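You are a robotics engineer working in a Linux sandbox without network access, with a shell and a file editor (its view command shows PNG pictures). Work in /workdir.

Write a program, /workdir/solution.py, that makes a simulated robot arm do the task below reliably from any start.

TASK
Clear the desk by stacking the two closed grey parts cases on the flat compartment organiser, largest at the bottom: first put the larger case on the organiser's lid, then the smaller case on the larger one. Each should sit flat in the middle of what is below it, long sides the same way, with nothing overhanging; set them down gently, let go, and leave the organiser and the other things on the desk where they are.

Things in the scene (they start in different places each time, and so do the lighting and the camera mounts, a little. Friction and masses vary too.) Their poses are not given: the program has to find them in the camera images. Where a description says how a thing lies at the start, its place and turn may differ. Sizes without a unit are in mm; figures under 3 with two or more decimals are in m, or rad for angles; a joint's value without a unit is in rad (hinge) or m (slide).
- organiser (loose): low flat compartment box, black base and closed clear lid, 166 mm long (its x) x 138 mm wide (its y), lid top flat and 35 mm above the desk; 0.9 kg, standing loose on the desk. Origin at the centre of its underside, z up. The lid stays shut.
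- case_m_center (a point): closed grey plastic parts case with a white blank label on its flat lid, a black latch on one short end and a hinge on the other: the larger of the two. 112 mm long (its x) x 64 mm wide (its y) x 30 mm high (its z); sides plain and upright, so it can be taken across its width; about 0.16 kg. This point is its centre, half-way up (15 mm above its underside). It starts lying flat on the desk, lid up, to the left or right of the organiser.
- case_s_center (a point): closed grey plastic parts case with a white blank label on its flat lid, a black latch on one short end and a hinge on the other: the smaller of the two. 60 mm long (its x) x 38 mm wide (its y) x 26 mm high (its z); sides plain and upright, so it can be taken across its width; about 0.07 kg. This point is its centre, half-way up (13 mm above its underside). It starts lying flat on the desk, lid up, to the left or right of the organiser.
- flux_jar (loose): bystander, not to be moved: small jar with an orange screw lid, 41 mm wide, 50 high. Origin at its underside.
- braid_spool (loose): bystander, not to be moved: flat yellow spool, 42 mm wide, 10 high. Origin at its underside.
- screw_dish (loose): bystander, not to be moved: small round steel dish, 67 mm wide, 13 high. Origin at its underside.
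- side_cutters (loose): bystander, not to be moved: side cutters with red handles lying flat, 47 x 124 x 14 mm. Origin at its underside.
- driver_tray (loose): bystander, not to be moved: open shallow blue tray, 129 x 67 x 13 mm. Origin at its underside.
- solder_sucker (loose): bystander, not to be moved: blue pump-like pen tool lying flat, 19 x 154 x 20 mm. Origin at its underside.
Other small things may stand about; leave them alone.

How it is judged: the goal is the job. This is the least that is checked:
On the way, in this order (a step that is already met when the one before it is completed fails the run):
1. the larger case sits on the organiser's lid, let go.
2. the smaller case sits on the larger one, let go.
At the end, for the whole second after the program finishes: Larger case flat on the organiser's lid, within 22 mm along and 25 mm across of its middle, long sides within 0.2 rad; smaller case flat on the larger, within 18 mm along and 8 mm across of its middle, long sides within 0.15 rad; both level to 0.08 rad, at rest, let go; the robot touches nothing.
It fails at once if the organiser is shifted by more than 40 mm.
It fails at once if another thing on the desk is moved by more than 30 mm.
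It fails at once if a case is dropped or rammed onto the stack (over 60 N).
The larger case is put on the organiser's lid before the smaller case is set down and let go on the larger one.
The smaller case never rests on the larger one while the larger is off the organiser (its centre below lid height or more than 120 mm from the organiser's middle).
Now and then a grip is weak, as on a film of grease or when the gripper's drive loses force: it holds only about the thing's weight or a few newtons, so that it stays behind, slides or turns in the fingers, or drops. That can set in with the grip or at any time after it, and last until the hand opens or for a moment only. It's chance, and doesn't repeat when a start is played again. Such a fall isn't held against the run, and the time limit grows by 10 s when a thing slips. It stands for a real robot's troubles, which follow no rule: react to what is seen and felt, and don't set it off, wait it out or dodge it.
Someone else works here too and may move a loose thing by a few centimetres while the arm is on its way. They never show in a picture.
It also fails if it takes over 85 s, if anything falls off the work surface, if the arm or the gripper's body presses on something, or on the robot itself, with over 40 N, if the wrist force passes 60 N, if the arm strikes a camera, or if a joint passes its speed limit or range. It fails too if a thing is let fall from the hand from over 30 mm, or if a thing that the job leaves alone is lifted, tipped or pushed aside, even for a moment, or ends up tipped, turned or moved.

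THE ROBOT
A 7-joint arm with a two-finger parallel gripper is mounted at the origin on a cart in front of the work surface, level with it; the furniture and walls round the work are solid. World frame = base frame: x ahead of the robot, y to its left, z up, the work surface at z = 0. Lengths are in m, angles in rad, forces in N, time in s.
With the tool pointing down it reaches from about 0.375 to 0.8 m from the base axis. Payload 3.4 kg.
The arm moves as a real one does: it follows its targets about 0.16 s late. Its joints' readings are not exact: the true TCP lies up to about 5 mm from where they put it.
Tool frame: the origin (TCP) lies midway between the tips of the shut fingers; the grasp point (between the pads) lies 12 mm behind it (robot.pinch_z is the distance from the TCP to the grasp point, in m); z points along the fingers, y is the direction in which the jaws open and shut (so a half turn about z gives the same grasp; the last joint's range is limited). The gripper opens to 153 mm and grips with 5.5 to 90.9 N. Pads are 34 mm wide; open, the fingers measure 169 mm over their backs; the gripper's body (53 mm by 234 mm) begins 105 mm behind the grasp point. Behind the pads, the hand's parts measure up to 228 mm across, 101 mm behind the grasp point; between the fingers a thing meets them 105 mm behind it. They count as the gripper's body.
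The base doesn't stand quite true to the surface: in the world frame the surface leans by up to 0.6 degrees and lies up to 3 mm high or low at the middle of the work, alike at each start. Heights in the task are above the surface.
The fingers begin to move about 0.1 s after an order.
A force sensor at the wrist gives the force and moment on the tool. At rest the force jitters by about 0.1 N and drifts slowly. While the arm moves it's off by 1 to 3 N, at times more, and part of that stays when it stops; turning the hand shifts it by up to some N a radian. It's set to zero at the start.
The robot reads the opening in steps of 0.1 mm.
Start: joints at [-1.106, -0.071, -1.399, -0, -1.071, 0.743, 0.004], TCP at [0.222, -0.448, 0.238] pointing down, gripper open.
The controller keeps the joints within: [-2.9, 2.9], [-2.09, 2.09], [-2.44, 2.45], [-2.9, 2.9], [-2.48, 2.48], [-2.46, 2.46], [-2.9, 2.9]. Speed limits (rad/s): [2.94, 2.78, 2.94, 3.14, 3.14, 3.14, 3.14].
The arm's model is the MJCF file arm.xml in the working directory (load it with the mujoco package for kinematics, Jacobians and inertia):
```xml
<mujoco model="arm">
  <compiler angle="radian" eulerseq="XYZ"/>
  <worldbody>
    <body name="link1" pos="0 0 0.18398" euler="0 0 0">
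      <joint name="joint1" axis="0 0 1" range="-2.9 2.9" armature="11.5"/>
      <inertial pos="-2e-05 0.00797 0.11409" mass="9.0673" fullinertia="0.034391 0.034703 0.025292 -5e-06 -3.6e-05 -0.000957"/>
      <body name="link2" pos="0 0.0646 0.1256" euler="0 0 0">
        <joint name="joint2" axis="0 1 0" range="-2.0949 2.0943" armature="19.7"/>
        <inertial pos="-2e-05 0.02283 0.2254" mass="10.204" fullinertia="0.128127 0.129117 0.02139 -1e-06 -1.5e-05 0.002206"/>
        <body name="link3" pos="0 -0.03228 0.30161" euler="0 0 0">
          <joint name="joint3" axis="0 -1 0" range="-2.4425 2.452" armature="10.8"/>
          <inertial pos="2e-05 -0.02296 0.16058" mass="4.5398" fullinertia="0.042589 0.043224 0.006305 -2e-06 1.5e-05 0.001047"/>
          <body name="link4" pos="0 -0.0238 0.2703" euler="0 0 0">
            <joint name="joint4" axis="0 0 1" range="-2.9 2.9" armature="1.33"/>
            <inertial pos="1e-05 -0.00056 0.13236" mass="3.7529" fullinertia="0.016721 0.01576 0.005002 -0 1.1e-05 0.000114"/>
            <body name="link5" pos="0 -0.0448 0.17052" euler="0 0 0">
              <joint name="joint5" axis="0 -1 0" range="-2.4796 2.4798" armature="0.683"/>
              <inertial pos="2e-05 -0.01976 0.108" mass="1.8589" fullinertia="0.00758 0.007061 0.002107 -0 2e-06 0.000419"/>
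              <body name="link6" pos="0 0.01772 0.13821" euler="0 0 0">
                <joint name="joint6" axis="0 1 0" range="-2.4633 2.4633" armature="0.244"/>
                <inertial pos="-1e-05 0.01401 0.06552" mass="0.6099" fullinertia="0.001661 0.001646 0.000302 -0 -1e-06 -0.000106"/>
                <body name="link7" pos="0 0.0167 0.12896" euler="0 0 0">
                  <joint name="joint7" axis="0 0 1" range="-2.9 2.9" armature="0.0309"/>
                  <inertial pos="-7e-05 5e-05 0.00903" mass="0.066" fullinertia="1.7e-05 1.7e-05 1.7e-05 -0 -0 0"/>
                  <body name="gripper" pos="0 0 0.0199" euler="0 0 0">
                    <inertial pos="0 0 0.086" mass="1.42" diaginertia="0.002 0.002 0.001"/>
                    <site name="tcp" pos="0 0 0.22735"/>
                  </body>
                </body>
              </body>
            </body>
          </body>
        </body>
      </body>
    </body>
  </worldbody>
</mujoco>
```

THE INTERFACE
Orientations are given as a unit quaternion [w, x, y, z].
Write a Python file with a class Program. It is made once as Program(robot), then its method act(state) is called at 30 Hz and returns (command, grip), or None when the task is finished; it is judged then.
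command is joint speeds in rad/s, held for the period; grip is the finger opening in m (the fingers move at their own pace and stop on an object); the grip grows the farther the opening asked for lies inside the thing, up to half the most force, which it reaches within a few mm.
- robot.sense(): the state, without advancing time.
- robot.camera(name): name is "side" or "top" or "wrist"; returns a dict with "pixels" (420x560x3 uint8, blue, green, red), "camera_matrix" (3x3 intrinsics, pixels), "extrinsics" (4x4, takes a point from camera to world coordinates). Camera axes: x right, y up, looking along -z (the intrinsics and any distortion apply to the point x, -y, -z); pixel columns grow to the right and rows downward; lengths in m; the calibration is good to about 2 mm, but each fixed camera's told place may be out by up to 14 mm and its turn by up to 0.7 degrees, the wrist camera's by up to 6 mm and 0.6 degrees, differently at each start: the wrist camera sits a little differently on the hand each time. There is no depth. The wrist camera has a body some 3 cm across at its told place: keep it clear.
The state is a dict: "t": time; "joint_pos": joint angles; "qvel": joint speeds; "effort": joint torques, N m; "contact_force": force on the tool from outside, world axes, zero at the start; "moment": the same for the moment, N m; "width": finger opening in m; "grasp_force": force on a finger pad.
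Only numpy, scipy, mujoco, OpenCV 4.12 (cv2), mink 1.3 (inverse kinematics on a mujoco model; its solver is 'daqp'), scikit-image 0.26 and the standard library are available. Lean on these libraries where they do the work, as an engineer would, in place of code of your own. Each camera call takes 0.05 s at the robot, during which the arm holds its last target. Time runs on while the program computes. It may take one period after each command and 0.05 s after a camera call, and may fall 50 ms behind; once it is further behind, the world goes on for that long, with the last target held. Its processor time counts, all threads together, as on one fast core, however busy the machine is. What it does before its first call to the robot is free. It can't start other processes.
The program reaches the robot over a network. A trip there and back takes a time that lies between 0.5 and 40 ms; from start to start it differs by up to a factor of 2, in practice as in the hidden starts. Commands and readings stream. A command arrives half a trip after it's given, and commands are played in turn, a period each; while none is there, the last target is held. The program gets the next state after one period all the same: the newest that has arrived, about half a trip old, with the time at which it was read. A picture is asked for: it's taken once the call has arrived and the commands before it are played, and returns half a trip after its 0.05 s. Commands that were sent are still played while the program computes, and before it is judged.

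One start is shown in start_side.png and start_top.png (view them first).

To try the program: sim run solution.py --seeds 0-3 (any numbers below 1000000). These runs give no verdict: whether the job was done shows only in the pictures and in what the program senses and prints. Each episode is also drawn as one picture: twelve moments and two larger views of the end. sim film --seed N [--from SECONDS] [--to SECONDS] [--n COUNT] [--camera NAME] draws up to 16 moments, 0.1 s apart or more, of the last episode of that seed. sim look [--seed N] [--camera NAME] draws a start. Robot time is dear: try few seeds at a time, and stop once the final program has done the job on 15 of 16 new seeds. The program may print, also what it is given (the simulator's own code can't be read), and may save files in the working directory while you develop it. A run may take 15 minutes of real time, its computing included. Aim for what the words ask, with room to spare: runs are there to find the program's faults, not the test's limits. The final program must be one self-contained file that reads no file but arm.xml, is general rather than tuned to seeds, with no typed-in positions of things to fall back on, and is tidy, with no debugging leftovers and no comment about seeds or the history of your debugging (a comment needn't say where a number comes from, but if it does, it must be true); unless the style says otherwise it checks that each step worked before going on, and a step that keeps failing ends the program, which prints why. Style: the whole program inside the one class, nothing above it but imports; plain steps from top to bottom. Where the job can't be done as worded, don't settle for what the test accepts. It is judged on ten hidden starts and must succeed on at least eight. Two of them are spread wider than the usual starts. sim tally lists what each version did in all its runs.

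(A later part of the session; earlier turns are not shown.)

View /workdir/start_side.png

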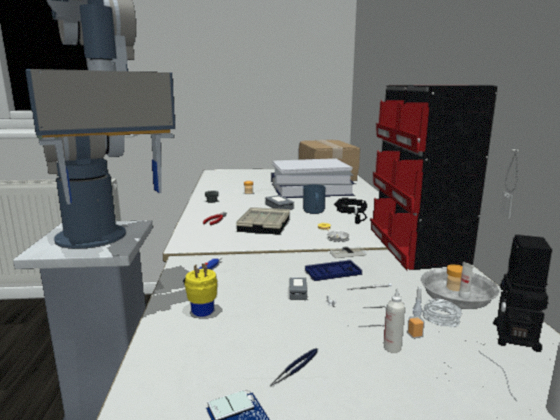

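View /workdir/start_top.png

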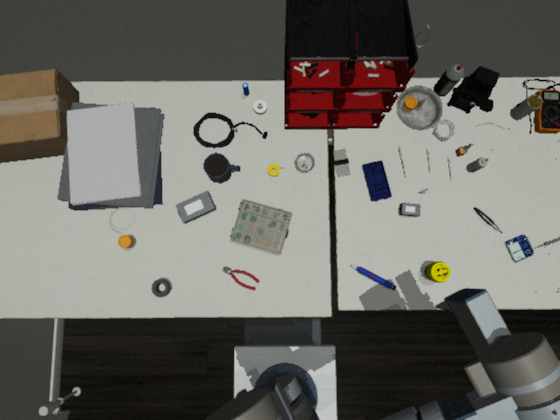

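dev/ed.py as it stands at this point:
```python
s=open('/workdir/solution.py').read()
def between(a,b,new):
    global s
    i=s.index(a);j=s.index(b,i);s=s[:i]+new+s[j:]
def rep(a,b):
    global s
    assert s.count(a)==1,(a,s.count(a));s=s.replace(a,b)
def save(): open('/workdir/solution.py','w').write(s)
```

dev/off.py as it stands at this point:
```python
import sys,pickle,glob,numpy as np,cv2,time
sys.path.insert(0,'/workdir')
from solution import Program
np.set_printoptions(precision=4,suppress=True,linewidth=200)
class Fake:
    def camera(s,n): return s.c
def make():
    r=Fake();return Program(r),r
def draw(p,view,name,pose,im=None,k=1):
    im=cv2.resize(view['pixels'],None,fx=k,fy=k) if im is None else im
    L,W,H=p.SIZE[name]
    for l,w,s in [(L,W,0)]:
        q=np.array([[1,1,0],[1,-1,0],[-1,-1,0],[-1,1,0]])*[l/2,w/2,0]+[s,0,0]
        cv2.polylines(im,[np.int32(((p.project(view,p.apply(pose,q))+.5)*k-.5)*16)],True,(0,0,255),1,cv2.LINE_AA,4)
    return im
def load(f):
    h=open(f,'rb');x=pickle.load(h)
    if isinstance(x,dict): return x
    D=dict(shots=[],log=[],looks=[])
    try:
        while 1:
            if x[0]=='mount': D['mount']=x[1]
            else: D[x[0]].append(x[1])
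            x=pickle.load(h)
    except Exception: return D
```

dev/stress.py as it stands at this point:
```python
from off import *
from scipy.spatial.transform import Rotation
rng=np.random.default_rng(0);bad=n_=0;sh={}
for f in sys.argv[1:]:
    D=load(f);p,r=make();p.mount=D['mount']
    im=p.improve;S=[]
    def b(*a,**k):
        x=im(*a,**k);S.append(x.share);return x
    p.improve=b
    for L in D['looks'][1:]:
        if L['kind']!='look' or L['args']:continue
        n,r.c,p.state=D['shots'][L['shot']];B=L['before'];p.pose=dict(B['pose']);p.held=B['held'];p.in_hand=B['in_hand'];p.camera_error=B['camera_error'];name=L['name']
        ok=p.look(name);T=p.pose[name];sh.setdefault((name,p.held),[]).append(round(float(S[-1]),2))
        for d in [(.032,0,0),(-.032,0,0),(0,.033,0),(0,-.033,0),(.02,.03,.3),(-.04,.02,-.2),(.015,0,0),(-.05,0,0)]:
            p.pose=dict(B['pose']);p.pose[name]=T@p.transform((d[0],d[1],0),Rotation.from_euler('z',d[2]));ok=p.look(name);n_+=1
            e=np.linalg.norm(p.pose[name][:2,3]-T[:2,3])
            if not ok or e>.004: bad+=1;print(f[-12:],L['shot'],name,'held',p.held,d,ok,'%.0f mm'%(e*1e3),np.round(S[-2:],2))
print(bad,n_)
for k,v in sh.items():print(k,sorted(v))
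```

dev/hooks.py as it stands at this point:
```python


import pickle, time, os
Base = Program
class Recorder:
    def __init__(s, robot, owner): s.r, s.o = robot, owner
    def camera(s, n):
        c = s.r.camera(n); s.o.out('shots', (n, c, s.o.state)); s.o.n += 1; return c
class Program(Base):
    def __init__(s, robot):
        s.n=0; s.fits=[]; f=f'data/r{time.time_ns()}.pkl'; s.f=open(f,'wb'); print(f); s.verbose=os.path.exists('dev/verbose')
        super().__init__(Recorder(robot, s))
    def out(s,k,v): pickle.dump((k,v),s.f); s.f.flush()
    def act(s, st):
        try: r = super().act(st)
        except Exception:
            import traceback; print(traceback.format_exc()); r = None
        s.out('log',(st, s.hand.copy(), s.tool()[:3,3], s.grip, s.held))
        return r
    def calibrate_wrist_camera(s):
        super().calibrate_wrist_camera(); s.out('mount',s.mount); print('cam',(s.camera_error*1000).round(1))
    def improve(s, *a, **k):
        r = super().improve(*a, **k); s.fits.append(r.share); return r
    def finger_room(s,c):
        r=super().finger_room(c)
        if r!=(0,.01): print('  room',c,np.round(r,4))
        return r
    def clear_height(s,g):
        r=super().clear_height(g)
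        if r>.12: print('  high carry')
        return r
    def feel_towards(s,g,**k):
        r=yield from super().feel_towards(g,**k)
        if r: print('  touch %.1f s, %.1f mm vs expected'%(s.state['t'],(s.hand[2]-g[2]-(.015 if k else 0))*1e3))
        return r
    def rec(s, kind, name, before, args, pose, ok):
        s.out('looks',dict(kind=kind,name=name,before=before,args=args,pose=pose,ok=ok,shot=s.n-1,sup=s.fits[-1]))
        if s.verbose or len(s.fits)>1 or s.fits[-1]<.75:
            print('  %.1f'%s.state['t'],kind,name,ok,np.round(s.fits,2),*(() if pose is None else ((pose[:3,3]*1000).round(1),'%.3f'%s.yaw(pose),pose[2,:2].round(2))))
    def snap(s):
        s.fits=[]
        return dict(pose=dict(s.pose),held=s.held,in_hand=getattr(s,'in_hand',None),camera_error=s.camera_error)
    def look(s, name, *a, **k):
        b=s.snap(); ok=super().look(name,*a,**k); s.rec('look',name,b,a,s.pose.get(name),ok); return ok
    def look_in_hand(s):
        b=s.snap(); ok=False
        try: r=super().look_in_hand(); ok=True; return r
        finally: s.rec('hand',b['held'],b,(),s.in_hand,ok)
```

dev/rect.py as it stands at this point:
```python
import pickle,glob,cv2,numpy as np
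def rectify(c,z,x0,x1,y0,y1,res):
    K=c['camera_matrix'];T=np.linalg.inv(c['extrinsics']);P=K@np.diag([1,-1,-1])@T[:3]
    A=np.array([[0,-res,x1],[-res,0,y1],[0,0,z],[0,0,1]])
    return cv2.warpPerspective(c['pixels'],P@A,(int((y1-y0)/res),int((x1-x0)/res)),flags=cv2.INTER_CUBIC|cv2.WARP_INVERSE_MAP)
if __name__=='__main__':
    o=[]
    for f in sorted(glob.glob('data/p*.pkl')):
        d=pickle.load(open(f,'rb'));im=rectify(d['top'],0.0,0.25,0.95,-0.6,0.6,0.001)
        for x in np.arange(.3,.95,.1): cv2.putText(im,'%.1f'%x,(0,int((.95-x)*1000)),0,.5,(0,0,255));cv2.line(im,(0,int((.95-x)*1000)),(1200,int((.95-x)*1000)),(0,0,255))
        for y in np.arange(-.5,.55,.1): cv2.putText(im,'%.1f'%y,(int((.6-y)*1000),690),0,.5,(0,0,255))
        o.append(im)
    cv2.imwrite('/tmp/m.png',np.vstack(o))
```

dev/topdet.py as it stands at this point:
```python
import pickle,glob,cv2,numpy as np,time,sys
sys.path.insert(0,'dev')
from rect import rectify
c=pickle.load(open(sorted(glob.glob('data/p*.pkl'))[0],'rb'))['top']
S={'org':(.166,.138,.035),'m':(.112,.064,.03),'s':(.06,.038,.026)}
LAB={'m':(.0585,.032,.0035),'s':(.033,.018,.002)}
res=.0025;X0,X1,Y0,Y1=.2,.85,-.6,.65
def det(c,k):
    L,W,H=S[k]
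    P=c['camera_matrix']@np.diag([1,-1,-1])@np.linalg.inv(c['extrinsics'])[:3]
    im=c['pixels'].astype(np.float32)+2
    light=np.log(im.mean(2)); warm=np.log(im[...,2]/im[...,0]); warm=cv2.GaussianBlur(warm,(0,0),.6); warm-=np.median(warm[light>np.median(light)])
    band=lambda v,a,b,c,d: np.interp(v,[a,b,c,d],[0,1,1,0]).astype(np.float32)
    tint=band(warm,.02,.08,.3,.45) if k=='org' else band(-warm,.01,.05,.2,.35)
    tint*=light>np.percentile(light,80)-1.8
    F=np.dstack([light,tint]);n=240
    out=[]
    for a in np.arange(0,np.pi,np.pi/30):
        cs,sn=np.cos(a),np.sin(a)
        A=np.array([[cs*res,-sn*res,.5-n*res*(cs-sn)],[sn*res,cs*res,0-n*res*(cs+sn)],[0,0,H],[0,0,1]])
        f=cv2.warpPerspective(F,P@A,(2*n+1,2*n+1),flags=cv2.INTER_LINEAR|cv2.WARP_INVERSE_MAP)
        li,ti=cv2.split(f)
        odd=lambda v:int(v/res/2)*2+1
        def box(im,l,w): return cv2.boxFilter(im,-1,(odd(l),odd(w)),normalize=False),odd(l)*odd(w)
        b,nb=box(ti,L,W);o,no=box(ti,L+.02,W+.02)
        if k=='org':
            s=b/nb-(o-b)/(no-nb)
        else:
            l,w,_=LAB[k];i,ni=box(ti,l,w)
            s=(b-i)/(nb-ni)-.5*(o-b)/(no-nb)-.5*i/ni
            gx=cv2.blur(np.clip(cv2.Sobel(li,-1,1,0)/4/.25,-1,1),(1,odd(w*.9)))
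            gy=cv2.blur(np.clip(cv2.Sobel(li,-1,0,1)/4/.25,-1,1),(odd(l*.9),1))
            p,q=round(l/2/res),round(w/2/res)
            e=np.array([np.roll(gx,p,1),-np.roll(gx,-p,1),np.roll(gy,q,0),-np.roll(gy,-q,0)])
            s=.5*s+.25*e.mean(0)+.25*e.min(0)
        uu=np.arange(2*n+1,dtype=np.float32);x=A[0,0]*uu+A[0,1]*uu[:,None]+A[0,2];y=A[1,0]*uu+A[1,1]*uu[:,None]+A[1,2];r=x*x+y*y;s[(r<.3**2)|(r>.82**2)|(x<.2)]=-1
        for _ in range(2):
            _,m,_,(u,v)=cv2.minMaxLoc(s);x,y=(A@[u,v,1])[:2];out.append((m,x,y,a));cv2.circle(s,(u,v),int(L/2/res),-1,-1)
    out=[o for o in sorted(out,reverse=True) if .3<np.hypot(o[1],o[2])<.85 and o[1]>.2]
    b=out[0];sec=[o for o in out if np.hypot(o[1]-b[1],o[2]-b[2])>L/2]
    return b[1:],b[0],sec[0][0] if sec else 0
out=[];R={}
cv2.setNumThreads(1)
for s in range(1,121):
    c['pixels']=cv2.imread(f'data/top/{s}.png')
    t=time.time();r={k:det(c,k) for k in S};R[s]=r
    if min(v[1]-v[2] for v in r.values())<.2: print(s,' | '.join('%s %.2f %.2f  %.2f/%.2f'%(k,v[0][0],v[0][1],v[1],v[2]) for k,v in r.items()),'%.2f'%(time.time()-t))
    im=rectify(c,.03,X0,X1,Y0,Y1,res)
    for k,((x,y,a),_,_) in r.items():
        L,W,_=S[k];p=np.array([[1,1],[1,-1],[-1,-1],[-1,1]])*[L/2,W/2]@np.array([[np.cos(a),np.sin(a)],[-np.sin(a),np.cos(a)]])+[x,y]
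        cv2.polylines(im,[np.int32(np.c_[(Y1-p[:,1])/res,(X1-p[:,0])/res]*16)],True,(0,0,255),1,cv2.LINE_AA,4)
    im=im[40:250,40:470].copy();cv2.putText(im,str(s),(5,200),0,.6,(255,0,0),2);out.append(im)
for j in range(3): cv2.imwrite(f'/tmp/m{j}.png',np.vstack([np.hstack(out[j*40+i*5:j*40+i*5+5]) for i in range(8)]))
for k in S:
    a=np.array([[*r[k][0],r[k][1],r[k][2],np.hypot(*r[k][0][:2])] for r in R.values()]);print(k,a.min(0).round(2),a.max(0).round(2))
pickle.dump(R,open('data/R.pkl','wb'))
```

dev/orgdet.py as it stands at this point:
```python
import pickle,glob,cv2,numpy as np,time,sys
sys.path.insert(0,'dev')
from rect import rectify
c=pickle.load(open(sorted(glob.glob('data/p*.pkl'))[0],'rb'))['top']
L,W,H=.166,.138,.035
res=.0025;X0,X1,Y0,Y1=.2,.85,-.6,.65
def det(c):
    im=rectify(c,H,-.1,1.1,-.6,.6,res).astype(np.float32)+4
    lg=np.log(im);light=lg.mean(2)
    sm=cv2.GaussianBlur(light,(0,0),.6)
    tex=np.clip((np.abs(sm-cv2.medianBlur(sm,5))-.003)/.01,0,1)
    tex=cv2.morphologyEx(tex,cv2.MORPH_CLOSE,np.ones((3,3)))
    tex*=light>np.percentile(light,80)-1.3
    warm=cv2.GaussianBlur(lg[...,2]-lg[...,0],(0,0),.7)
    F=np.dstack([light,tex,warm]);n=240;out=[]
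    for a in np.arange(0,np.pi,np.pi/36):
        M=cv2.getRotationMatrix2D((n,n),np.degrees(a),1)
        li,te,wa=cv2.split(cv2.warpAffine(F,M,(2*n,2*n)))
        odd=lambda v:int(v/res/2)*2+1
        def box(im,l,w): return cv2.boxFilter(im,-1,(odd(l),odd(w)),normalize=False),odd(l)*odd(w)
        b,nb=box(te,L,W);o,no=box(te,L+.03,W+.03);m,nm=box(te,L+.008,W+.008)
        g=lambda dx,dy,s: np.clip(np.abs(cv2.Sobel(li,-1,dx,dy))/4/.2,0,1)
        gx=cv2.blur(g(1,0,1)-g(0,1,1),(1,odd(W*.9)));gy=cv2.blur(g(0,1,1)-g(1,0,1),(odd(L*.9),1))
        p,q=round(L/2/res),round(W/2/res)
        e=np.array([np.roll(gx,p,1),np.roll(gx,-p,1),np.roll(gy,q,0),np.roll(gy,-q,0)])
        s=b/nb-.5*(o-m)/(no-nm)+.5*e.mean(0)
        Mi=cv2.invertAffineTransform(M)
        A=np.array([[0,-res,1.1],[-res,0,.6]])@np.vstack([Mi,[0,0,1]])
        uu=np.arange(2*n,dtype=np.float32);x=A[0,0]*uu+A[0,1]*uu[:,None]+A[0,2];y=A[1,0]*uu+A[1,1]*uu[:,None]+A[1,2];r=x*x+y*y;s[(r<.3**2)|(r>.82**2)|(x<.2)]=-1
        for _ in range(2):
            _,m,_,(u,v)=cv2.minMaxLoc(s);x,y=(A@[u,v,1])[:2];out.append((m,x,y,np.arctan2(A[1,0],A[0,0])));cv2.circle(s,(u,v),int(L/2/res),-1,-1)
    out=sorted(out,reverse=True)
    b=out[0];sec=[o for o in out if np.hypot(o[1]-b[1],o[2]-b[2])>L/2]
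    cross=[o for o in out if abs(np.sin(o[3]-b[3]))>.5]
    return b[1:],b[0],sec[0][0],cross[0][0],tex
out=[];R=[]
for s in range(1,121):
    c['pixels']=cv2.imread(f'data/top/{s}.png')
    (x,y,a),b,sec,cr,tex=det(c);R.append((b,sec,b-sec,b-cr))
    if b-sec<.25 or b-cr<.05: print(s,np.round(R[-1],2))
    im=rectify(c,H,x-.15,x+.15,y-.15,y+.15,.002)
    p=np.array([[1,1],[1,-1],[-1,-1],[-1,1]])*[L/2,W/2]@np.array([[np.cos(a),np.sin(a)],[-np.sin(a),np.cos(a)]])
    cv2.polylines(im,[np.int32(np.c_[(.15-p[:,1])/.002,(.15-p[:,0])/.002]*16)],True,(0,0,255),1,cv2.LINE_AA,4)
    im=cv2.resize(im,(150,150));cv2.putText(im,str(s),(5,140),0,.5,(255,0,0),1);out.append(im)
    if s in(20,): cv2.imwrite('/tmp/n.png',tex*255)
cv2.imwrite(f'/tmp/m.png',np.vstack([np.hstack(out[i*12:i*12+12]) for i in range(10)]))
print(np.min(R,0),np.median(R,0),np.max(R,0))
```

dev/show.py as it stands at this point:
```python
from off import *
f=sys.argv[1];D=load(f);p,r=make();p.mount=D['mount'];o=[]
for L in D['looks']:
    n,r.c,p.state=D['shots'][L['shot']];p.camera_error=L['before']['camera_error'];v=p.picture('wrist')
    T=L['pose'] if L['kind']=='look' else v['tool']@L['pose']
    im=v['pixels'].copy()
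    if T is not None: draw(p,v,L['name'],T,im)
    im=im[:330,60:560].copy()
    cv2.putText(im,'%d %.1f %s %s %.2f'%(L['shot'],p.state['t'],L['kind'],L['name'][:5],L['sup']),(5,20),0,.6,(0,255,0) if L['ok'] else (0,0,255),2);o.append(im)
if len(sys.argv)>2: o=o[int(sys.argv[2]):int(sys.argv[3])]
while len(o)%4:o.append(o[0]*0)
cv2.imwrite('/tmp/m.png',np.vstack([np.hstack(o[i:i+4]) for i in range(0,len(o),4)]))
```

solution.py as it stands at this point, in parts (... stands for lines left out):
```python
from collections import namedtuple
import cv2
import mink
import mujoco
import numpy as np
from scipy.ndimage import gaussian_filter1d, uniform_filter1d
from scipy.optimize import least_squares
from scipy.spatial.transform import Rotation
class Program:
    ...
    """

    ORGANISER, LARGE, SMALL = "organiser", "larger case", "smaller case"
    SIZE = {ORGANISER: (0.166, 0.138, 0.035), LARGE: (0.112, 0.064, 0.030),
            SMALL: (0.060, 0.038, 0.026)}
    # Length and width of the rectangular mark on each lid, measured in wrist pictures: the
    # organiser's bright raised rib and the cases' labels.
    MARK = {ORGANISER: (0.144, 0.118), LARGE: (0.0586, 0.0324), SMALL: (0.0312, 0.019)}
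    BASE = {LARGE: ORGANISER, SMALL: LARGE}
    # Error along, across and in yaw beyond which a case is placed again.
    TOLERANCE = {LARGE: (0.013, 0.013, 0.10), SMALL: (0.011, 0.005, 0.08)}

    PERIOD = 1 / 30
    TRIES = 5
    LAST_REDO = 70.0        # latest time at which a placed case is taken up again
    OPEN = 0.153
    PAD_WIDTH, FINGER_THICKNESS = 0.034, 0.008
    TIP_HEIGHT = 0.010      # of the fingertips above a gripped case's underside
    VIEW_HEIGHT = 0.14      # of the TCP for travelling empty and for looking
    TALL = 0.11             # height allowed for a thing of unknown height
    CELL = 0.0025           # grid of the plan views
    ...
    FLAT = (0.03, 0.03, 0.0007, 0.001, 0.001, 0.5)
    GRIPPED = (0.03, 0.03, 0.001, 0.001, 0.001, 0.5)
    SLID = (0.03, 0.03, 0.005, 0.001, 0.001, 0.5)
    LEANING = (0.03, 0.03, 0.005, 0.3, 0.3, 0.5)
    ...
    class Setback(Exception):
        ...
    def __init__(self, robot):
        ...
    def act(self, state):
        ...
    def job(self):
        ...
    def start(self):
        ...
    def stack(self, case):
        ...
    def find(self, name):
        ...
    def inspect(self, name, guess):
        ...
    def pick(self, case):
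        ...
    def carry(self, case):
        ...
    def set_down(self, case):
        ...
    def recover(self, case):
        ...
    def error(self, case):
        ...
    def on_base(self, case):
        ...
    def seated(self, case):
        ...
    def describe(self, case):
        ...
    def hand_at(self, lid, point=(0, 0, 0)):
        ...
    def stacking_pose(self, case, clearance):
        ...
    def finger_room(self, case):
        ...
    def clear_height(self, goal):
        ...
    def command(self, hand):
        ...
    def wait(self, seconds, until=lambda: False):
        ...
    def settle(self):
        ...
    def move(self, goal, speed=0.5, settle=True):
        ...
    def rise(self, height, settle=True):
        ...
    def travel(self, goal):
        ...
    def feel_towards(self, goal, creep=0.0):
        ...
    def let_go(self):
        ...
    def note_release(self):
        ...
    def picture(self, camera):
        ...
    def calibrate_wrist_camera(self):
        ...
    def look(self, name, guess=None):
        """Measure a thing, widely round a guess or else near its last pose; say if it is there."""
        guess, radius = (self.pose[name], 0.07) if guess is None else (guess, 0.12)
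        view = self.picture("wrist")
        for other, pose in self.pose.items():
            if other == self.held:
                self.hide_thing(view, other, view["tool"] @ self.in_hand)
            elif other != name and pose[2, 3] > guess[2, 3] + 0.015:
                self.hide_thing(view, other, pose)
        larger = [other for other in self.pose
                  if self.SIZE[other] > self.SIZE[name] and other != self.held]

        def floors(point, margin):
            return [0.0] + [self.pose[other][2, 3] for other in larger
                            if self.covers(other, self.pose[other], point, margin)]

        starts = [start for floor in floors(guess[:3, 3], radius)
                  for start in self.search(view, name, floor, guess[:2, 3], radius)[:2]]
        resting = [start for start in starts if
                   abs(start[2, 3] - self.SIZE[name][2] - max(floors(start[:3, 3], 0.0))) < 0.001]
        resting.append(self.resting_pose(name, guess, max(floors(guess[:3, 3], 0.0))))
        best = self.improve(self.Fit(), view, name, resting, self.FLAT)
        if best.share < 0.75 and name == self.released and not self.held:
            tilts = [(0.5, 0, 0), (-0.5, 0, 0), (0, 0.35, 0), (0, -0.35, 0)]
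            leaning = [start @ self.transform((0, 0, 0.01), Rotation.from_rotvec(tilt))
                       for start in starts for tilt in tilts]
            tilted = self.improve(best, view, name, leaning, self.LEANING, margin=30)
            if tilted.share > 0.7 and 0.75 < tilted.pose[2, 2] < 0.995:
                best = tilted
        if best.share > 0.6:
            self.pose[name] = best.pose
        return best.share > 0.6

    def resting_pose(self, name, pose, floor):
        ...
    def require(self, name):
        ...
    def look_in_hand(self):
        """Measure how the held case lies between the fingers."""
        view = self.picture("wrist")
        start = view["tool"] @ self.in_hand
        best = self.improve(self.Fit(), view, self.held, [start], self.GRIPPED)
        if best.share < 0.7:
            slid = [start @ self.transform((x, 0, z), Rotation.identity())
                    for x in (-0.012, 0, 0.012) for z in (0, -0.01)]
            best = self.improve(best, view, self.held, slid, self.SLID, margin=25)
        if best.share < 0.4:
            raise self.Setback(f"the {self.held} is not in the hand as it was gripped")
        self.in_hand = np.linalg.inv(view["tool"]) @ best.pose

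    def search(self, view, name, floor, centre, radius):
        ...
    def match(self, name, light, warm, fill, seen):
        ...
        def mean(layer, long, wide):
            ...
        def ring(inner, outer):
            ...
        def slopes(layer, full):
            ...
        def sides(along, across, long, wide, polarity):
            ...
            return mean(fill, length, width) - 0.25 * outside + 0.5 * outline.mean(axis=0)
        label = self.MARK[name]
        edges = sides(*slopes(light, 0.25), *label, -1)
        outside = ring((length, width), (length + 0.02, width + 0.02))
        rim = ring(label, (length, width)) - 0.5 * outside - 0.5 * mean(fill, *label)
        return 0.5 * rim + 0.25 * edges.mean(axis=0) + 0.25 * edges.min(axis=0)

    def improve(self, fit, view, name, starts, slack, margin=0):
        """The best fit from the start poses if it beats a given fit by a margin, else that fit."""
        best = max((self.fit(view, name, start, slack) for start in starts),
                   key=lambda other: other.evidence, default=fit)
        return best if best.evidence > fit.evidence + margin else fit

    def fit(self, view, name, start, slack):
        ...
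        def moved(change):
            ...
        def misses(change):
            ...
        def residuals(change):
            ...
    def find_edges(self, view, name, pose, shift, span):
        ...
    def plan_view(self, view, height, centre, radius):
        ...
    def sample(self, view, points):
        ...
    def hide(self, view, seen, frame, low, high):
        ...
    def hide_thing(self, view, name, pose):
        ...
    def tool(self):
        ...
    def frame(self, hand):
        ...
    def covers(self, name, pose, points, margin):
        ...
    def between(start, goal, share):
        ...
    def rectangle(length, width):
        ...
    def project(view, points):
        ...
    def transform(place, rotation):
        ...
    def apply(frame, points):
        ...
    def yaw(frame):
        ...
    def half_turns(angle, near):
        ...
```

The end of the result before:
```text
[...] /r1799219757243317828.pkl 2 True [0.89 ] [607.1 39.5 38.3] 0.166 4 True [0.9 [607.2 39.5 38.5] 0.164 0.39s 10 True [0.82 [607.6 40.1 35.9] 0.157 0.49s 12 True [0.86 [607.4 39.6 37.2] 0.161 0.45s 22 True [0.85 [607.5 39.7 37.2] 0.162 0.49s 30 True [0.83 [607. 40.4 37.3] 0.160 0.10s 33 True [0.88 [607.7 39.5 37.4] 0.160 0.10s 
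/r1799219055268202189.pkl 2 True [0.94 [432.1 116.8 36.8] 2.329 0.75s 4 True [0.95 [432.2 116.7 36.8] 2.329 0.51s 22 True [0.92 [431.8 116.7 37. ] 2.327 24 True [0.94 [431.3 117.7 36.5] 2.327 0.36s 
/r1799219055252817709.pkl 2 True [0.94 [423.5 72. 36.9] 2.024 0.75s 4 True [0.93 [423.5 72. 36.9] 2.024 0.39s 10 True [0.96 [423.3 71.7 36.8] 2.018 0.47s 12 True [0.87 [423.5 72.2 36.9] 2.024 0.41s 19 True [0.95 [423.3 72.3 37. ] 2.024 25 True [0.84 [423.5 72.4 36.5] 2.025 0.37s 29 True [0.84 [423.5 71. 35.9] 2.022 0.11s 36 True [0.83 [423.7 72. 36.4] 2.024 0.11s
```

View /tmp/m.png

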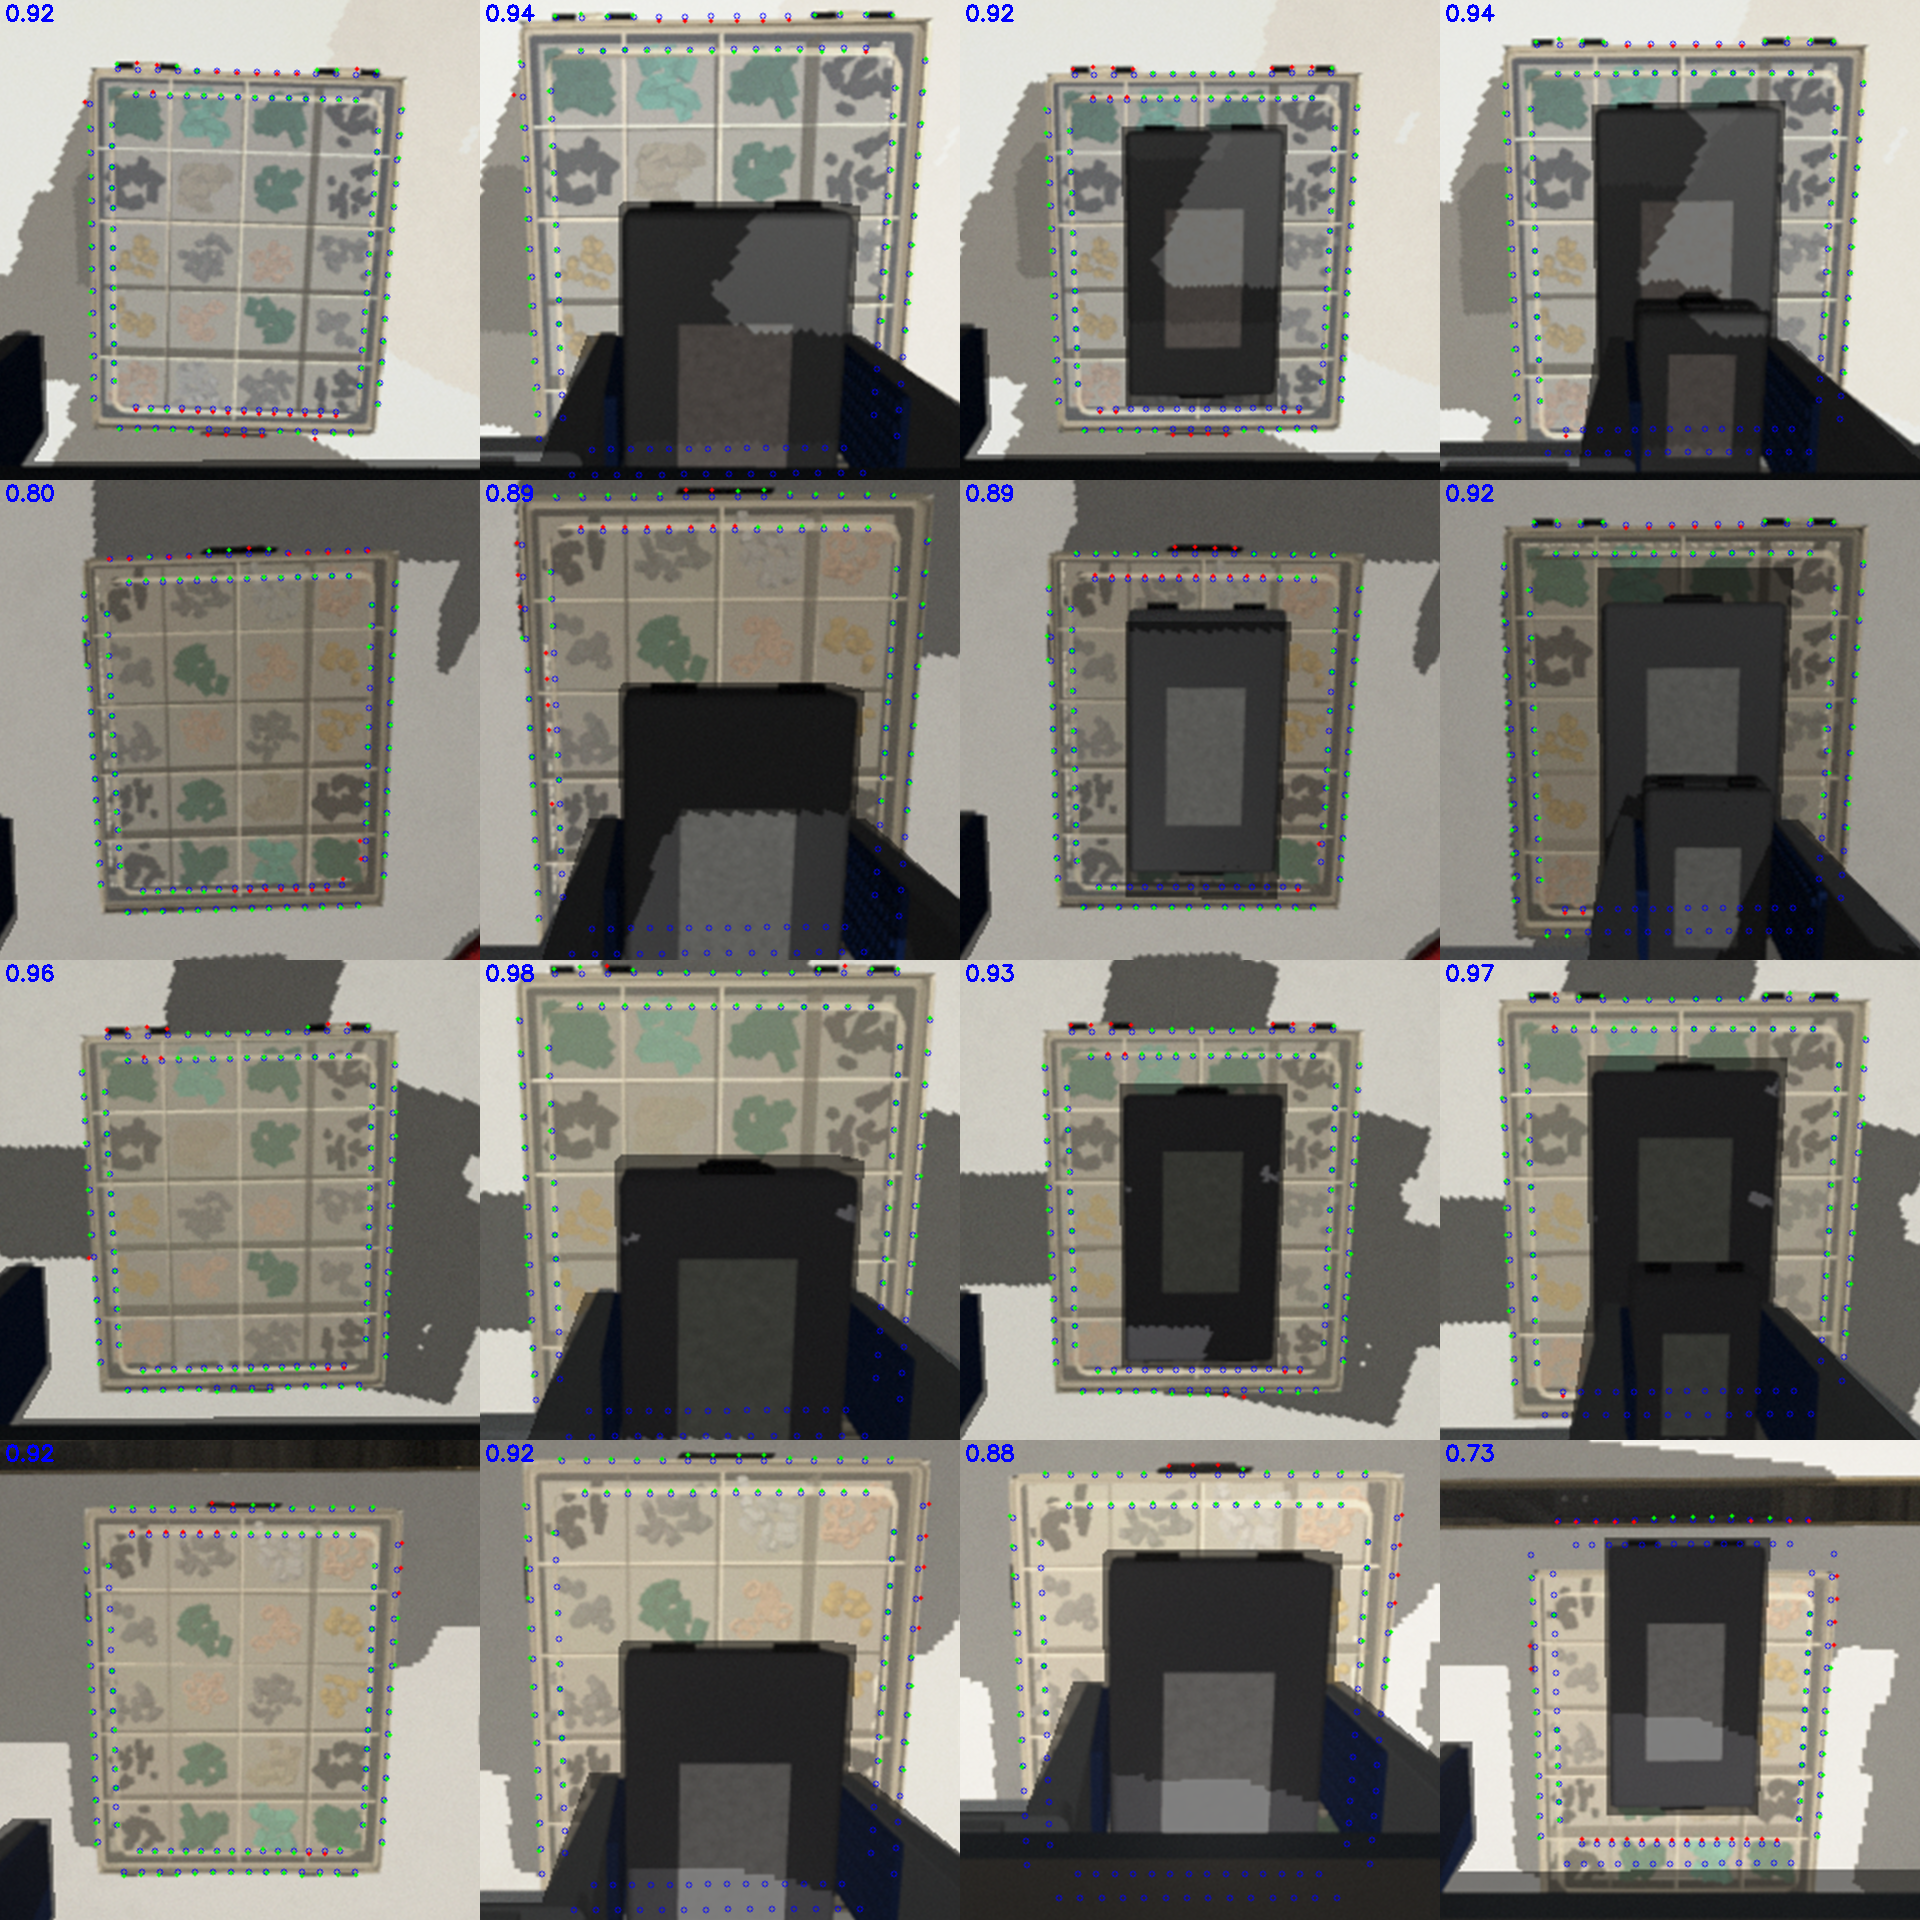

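```bash
cd /workdir; python - <<'E'
import sys; sys.path.insert(0,'dev')
from ed import *
rep("(0.144, 0.118)","(0.146, 0.1187)")
rep('''        resting.append(self.resting_pose(name, guess, max(floors(guess[:3, 3], 0.0))))
        best = self.improve(self.Fit(), view, name, resting, self.FLAT)
''','''        unmoved = self.resting_pose(name, guess, max(floors(guess[:3, 3], 0.0)))
        best = self.fit(view, name, unmoved, self.FLAT)
        best = self.improve(best, view, name, resting, self.FLAT, margin=8)
''')
rep("self.improve(self.Fit(), view, self.held, [start], self.GRIPPED)","self.fit(view, self.held, start, self.GRIPPED)")
rep("starts, slack, margin=0)","starts, slack, margin)")
save()
s=open('dev/hooks.py').read()
s=s.replace("    def improve(","    def fit(s,*a):\n        r=super().fit(*a)\n        if not s.fits: s.fits.append(r.share)\n        return r\n    def improve(").replace("len(s.fits)>1","len(s.fits)>2")
open('dev/hooks.py','w').write(s)
E
cat > dev/top2.py <<'E'
from off import *
c=pickle.load(open(sorted(glob.glob('data/p*.pkl'))[0],'rb'))['top'];p,r=make();R=pickle.load(open('data/R.pkl','rb'));o=[]
for s in range(1,121):
    c['pixels']=cv2.imread(f'data/top/{s}.png');r.c=c;v=p.picture('top');im=c['pixels'].copy()
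    for n,k in zip(p.SIZE,('org','m','s')):
        G=p.search(v,n,0,(.5,0),.56);draw(p,v,n,G[0],im)
        d=[np.linalg.norm(g[:2,3]-R[s][k][0][:2]) for g in G[:4]]
        if k!='org' and d[0]>.015: print(s,k,np.round(d,2))
    o.append(cv2.resize(im[130:310,100:480],None,fx=.66,fy=.66,interpolation=cv2.INTER_AREA))
cv2.imwrite('/tmp/m.png',np.vstack([np.hstack(o[i*8:i*8+8]) for i in range(15)]))
E
python dev/top2.py & python dev/stress.py data/r179921997[23]0[346]* data/r1799219972* > /tmp/s1 & python dev/stress.py data/r1799219757* > /tmp/s2 & python dev/stress.py data/r17992195* data/r1799219973070239103.pkl >/tmp/s3; wait; cat /tmp/s? | grep -v "larger case held None.*False"
```

View /tmp/m.png

```text
32142696.pkl 10 organiser held larger case (0.032, 0, 0) True 27 mm [0.85 0.89]
4 216
('organiser', None) [0.87, 0.87, 0.88, 0.89, 0.89, 0.94, 0.95, 0.95, 0.96]
('larger case', None) [0.8, 0.93, 0.95, 0.96, 0.97, 0.97]
('organiser', 'larger case') [0.85, 0.91, 0.97]
('smaller case', None) [0.98, 0.99, 1.0]
('larger case', 'smaller case') [0.83, 0.93, 0.95]
('organiser', 'smaller case') [0.87, 0.93, 0.95]
95054040.pkl 21 larger case held None (0.015, 0, 0) True 10 mm [0.48 0.75]
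43317828.pkl 29 larger case held smaller case (0.032, 0, 0) False 32 mm [1.   0.59]
43317828.pkl 29 larger case held smaller case (-0.032, 0, 0) False 32 mm [0.59 0.42]
43317828.pkl 29 larger case held smaller case (0.02, 0.03, 0.3) False 36 mm [1.   0.26]
43317828.pkl 32 larger case held None (-0.032, 0, 0) True 26 mm [0.62 0.66]
54770767.pkl 10 organiser held larger case (0.032, 0, 0) True 8 mm [0.81 0.73]
54770767.pkl 10 organiser held larger case (-0.032, 0, 0) True 8 mm [0.73 0.73]
54770767.pkl 10 organiser held larger case (0, 0.033, 0) True 8 mm [0.73 0.73]
54770767.pkl 10 organiser held larger case (0, -0.033, 0) True 8 mm [0.73 0.73]
54770767.pkl 10 organiser held larger case (0.02, 0.03, 0.3) True 8 mm [0.73 0.72]
54770767.pkl 10 organiser held larger case (-0.04, 0.02, -0.2) True 8 mm [0.72 0.72]
54770767.pkl 10 organiser held larger case (0.015, 0, 0) True 9 mm [0.72 0.72]
54770767.pkl 10 organiser held larger case (-0.05, 0, 0) True 8 mm [0.72 0.72]
20 264
('organiser', None) [0.86, 0.86, 0.88, 0.88, 0.9, 0.93, 0.94, 0.94, 0.96]
('larger case', None) [0.62, 0.79, 0.89, 0.91, 0.94, 0.95, 0.99]
('organiser', 'larger case') [0.8, 0.81, 0.97]
('smaller case', None) [0.93, 0.94, 0.95, 0.98, 0.98, 0.98]
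('larger case', 'smaller case') [0.96, 0.98, 0.99, 1.0]
('organiser', 'smaller case') [0.81, 0.83, 0.88, 0.96]
48015779.pkl 19 larger case held smaller case (0.032, 0, 0) False 32 mm [0.87 0.34]
48015779.pkl 19 larger case held smaller case (-0.032, 0, 0) False 32 mm [0.34 0.51]
48015779.pkl 19 larger case held smaller case (0, 0.033, 0) False 33 mm [0.51 0.33]
48015779.pkl 19 larger case held smaller case (0, -0.033, 0) False 33 mm [0.33 0.46]
48015779.pkl 19 larger case held smaller case (0.02, 0.03, 0.3) False 36 mm [0.46 0.17]
48015779.pkl 19 larger case held smaller case (-0.04, 0.02, -0.2) False 45 mm [0.17 0.46]
48015779.pkl 19 larger case held smaller case (0.015, 0, 0) False 15 mm [0.46 0.41]
48015779.pkl 19 larger case held smaller case (-0.05, 0, 0) False 50 mm [0.41 0.56]
48015779.pkl 22 larger case held None (0.015, 0, 0) True 7 mm [0.46 0.79]
70239103.pkl 12 organiser held larger case (0, 0.033, 0) False 33 mm [0.89 0.52]
70239103.pkl 12 organiser held larger case (0.02, 0.03, 0.3) False 36 mm [0.89 0.18]
70239103.pkl 12 organiser held larger case (-0.04, 0.02, -0.2) False 45 mm [0.18 0.51]
70239103.pkl 14 organiser held None (0.032, 0, 0) True 32 mm [0.7  0.77]
70239103.pkl 14 organiser held None (0.015, 0, 0) True 23 mm [0.71 0.83]
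70239103.pkl 19 organiser held larger case (0.032, 0, 0) False 32 mm [0.43 0.37]
70239103.pkl 19 organiser held larger case (-0.032, 0, 0) False 32 mm [0.37 0.43]
70239103.pkl 19 organiser held larger case (0, 0.033, 0) False 33 mm [0.43 0.43]
70239103.pkl 19 organiser held larger case (0, -0.033, 0) False 33 mm [0.43 0.43]
70239103.pkl 19 organiser held larger case (0.02, 0.03, 0.3) False 36 mm [0.43 0.43]
70239103.pkl 19 organiser held larger case (-0.04, 0.02, -0.2) False 45 mm [0.43 0.45]
70239103.pkl 19 organiser held larger case (0.015, 0, 0) True 22 mm [0.45 0.78]
70239103.pkl 19 organiser held larger case (-0.05, 0, 0) False 50 mm [0.78 0.43]
70239103.pkl 26 organiser held larger case (0.032, 0, 0) True 54 mm [0.9  0.62]
70239103.pkl 26 organiser held larger case (-0.032, 0, 0) True 36 mm [0.62 0.64]
70239103.pkl 26 organiser held larger case (0, 0.033, 0) True 54 mm [0.64 0.66]
70239103.pkl 26 organiser held larger case (0, -0.033, 0) True 54 mm [0.66 0.62]
70239103.pkl 26 organiser held larger case (0.02, 0.03, 0.3) True 54 mm [0.62 0.67]
70239103.pkl 26 organiser held larger case (-0.04, 0.02, -0.2) True 36 mm [0.67 0.63]
70239103.pkl 26 organiser held larger case (0.015, 0, 0) True 54 mm [0.63 0.63]
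70239103.pkl 26 organiser held larger case (-0.05, 0, 0) True 36 mm [0.63 0.6 ]
70239103.pkl 36 organiser held larger case (0.032, 0, 0) True 36 mm [0.92 0.66]
70239103.pkl 36 organiser held larger case (-0.032, 0, 0) True 36 mm [0.66 0.67]
70239103.pkl 36 organiser held larger case (0, 0.033, 0) True 36 mm [0.67 0.67]
70239103.pkl 36 organiser held larger case (0, -0.033, 0) True 36 mm [0.67 0.7 ]
70239103.pkl 36 organiser held larger case (0.02, 0.03, 0.3) True 36 mm [0.7  0.68]
70239103.pkl 36 organiser held larger case (-0.04, 0.02, -0.2) True 36 mm [0.68 0.69]
70239103.pkl 36 organiser held larger case (0.015, 0, 0) True 36 mm [0.69 0.68]
70239103.pkl 36 organiser held larger case (-0.05, 0, 0) True 36 mm [0.68 0.67]
70239103.pkl 46 organiser held larger case (0.032, 0, 0) True 55 mm [0.89 0.66]
70239103.pkl 46 organiser held larger case (-0.032, 0, 0) True 36 mm [0.66 0.61]
70239103.pkl 46 organiser held larger case (0, 0.033, 0) True 54 mm [0.61 0.63]
70239103.pkl 46 organiser held larger case (0, -0.033, 0) True 54 mm [0.63 0.62]
70239103.pkl 46 organiser held larger case (0.02, 0.03, 0.3) False 36 mm [0.62 0.59]
70239103.pkl 46 organiser held larger case (-0.04, 0.02, -0.2) True 36 mm [0.59 0.62]
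70239103.pkl 46 organiser held larger case (0.015, 0, 0) False 15 mm [0.62 0.55]
70239103.pkl 46 organiser held larger case (-0.05, 0, 0) True 36 mm [0.55 0.61]
65 376
('organiser', None) [0.7, 0.81, 0.86, 0.87, 0.89, 0.89, 0.9, 0.9, 0.91, 0.91, 0.93, 0.93, 0.94, 0.94, 0.95]
('larger case', None) [0.9, 0.9, 0.92, 0.97, 0.98, 0.98, 0.98, 0.99, 1.0, 1.0, 1.0]
('organiser', 'larger case') [0.43, 0.82, 0.84, 0.84, 0.89, 0.89, 0.89, 0.9, 0.91, 0.92, 0.94, 0.95]
('smaller case', None) [0.93, 0.98, 1.0]
('larger case', 'smaller case') [0.87, 0.96, 0.99]
('organiser', 'smaller case') [0.92, 0.93, 0.97]
```

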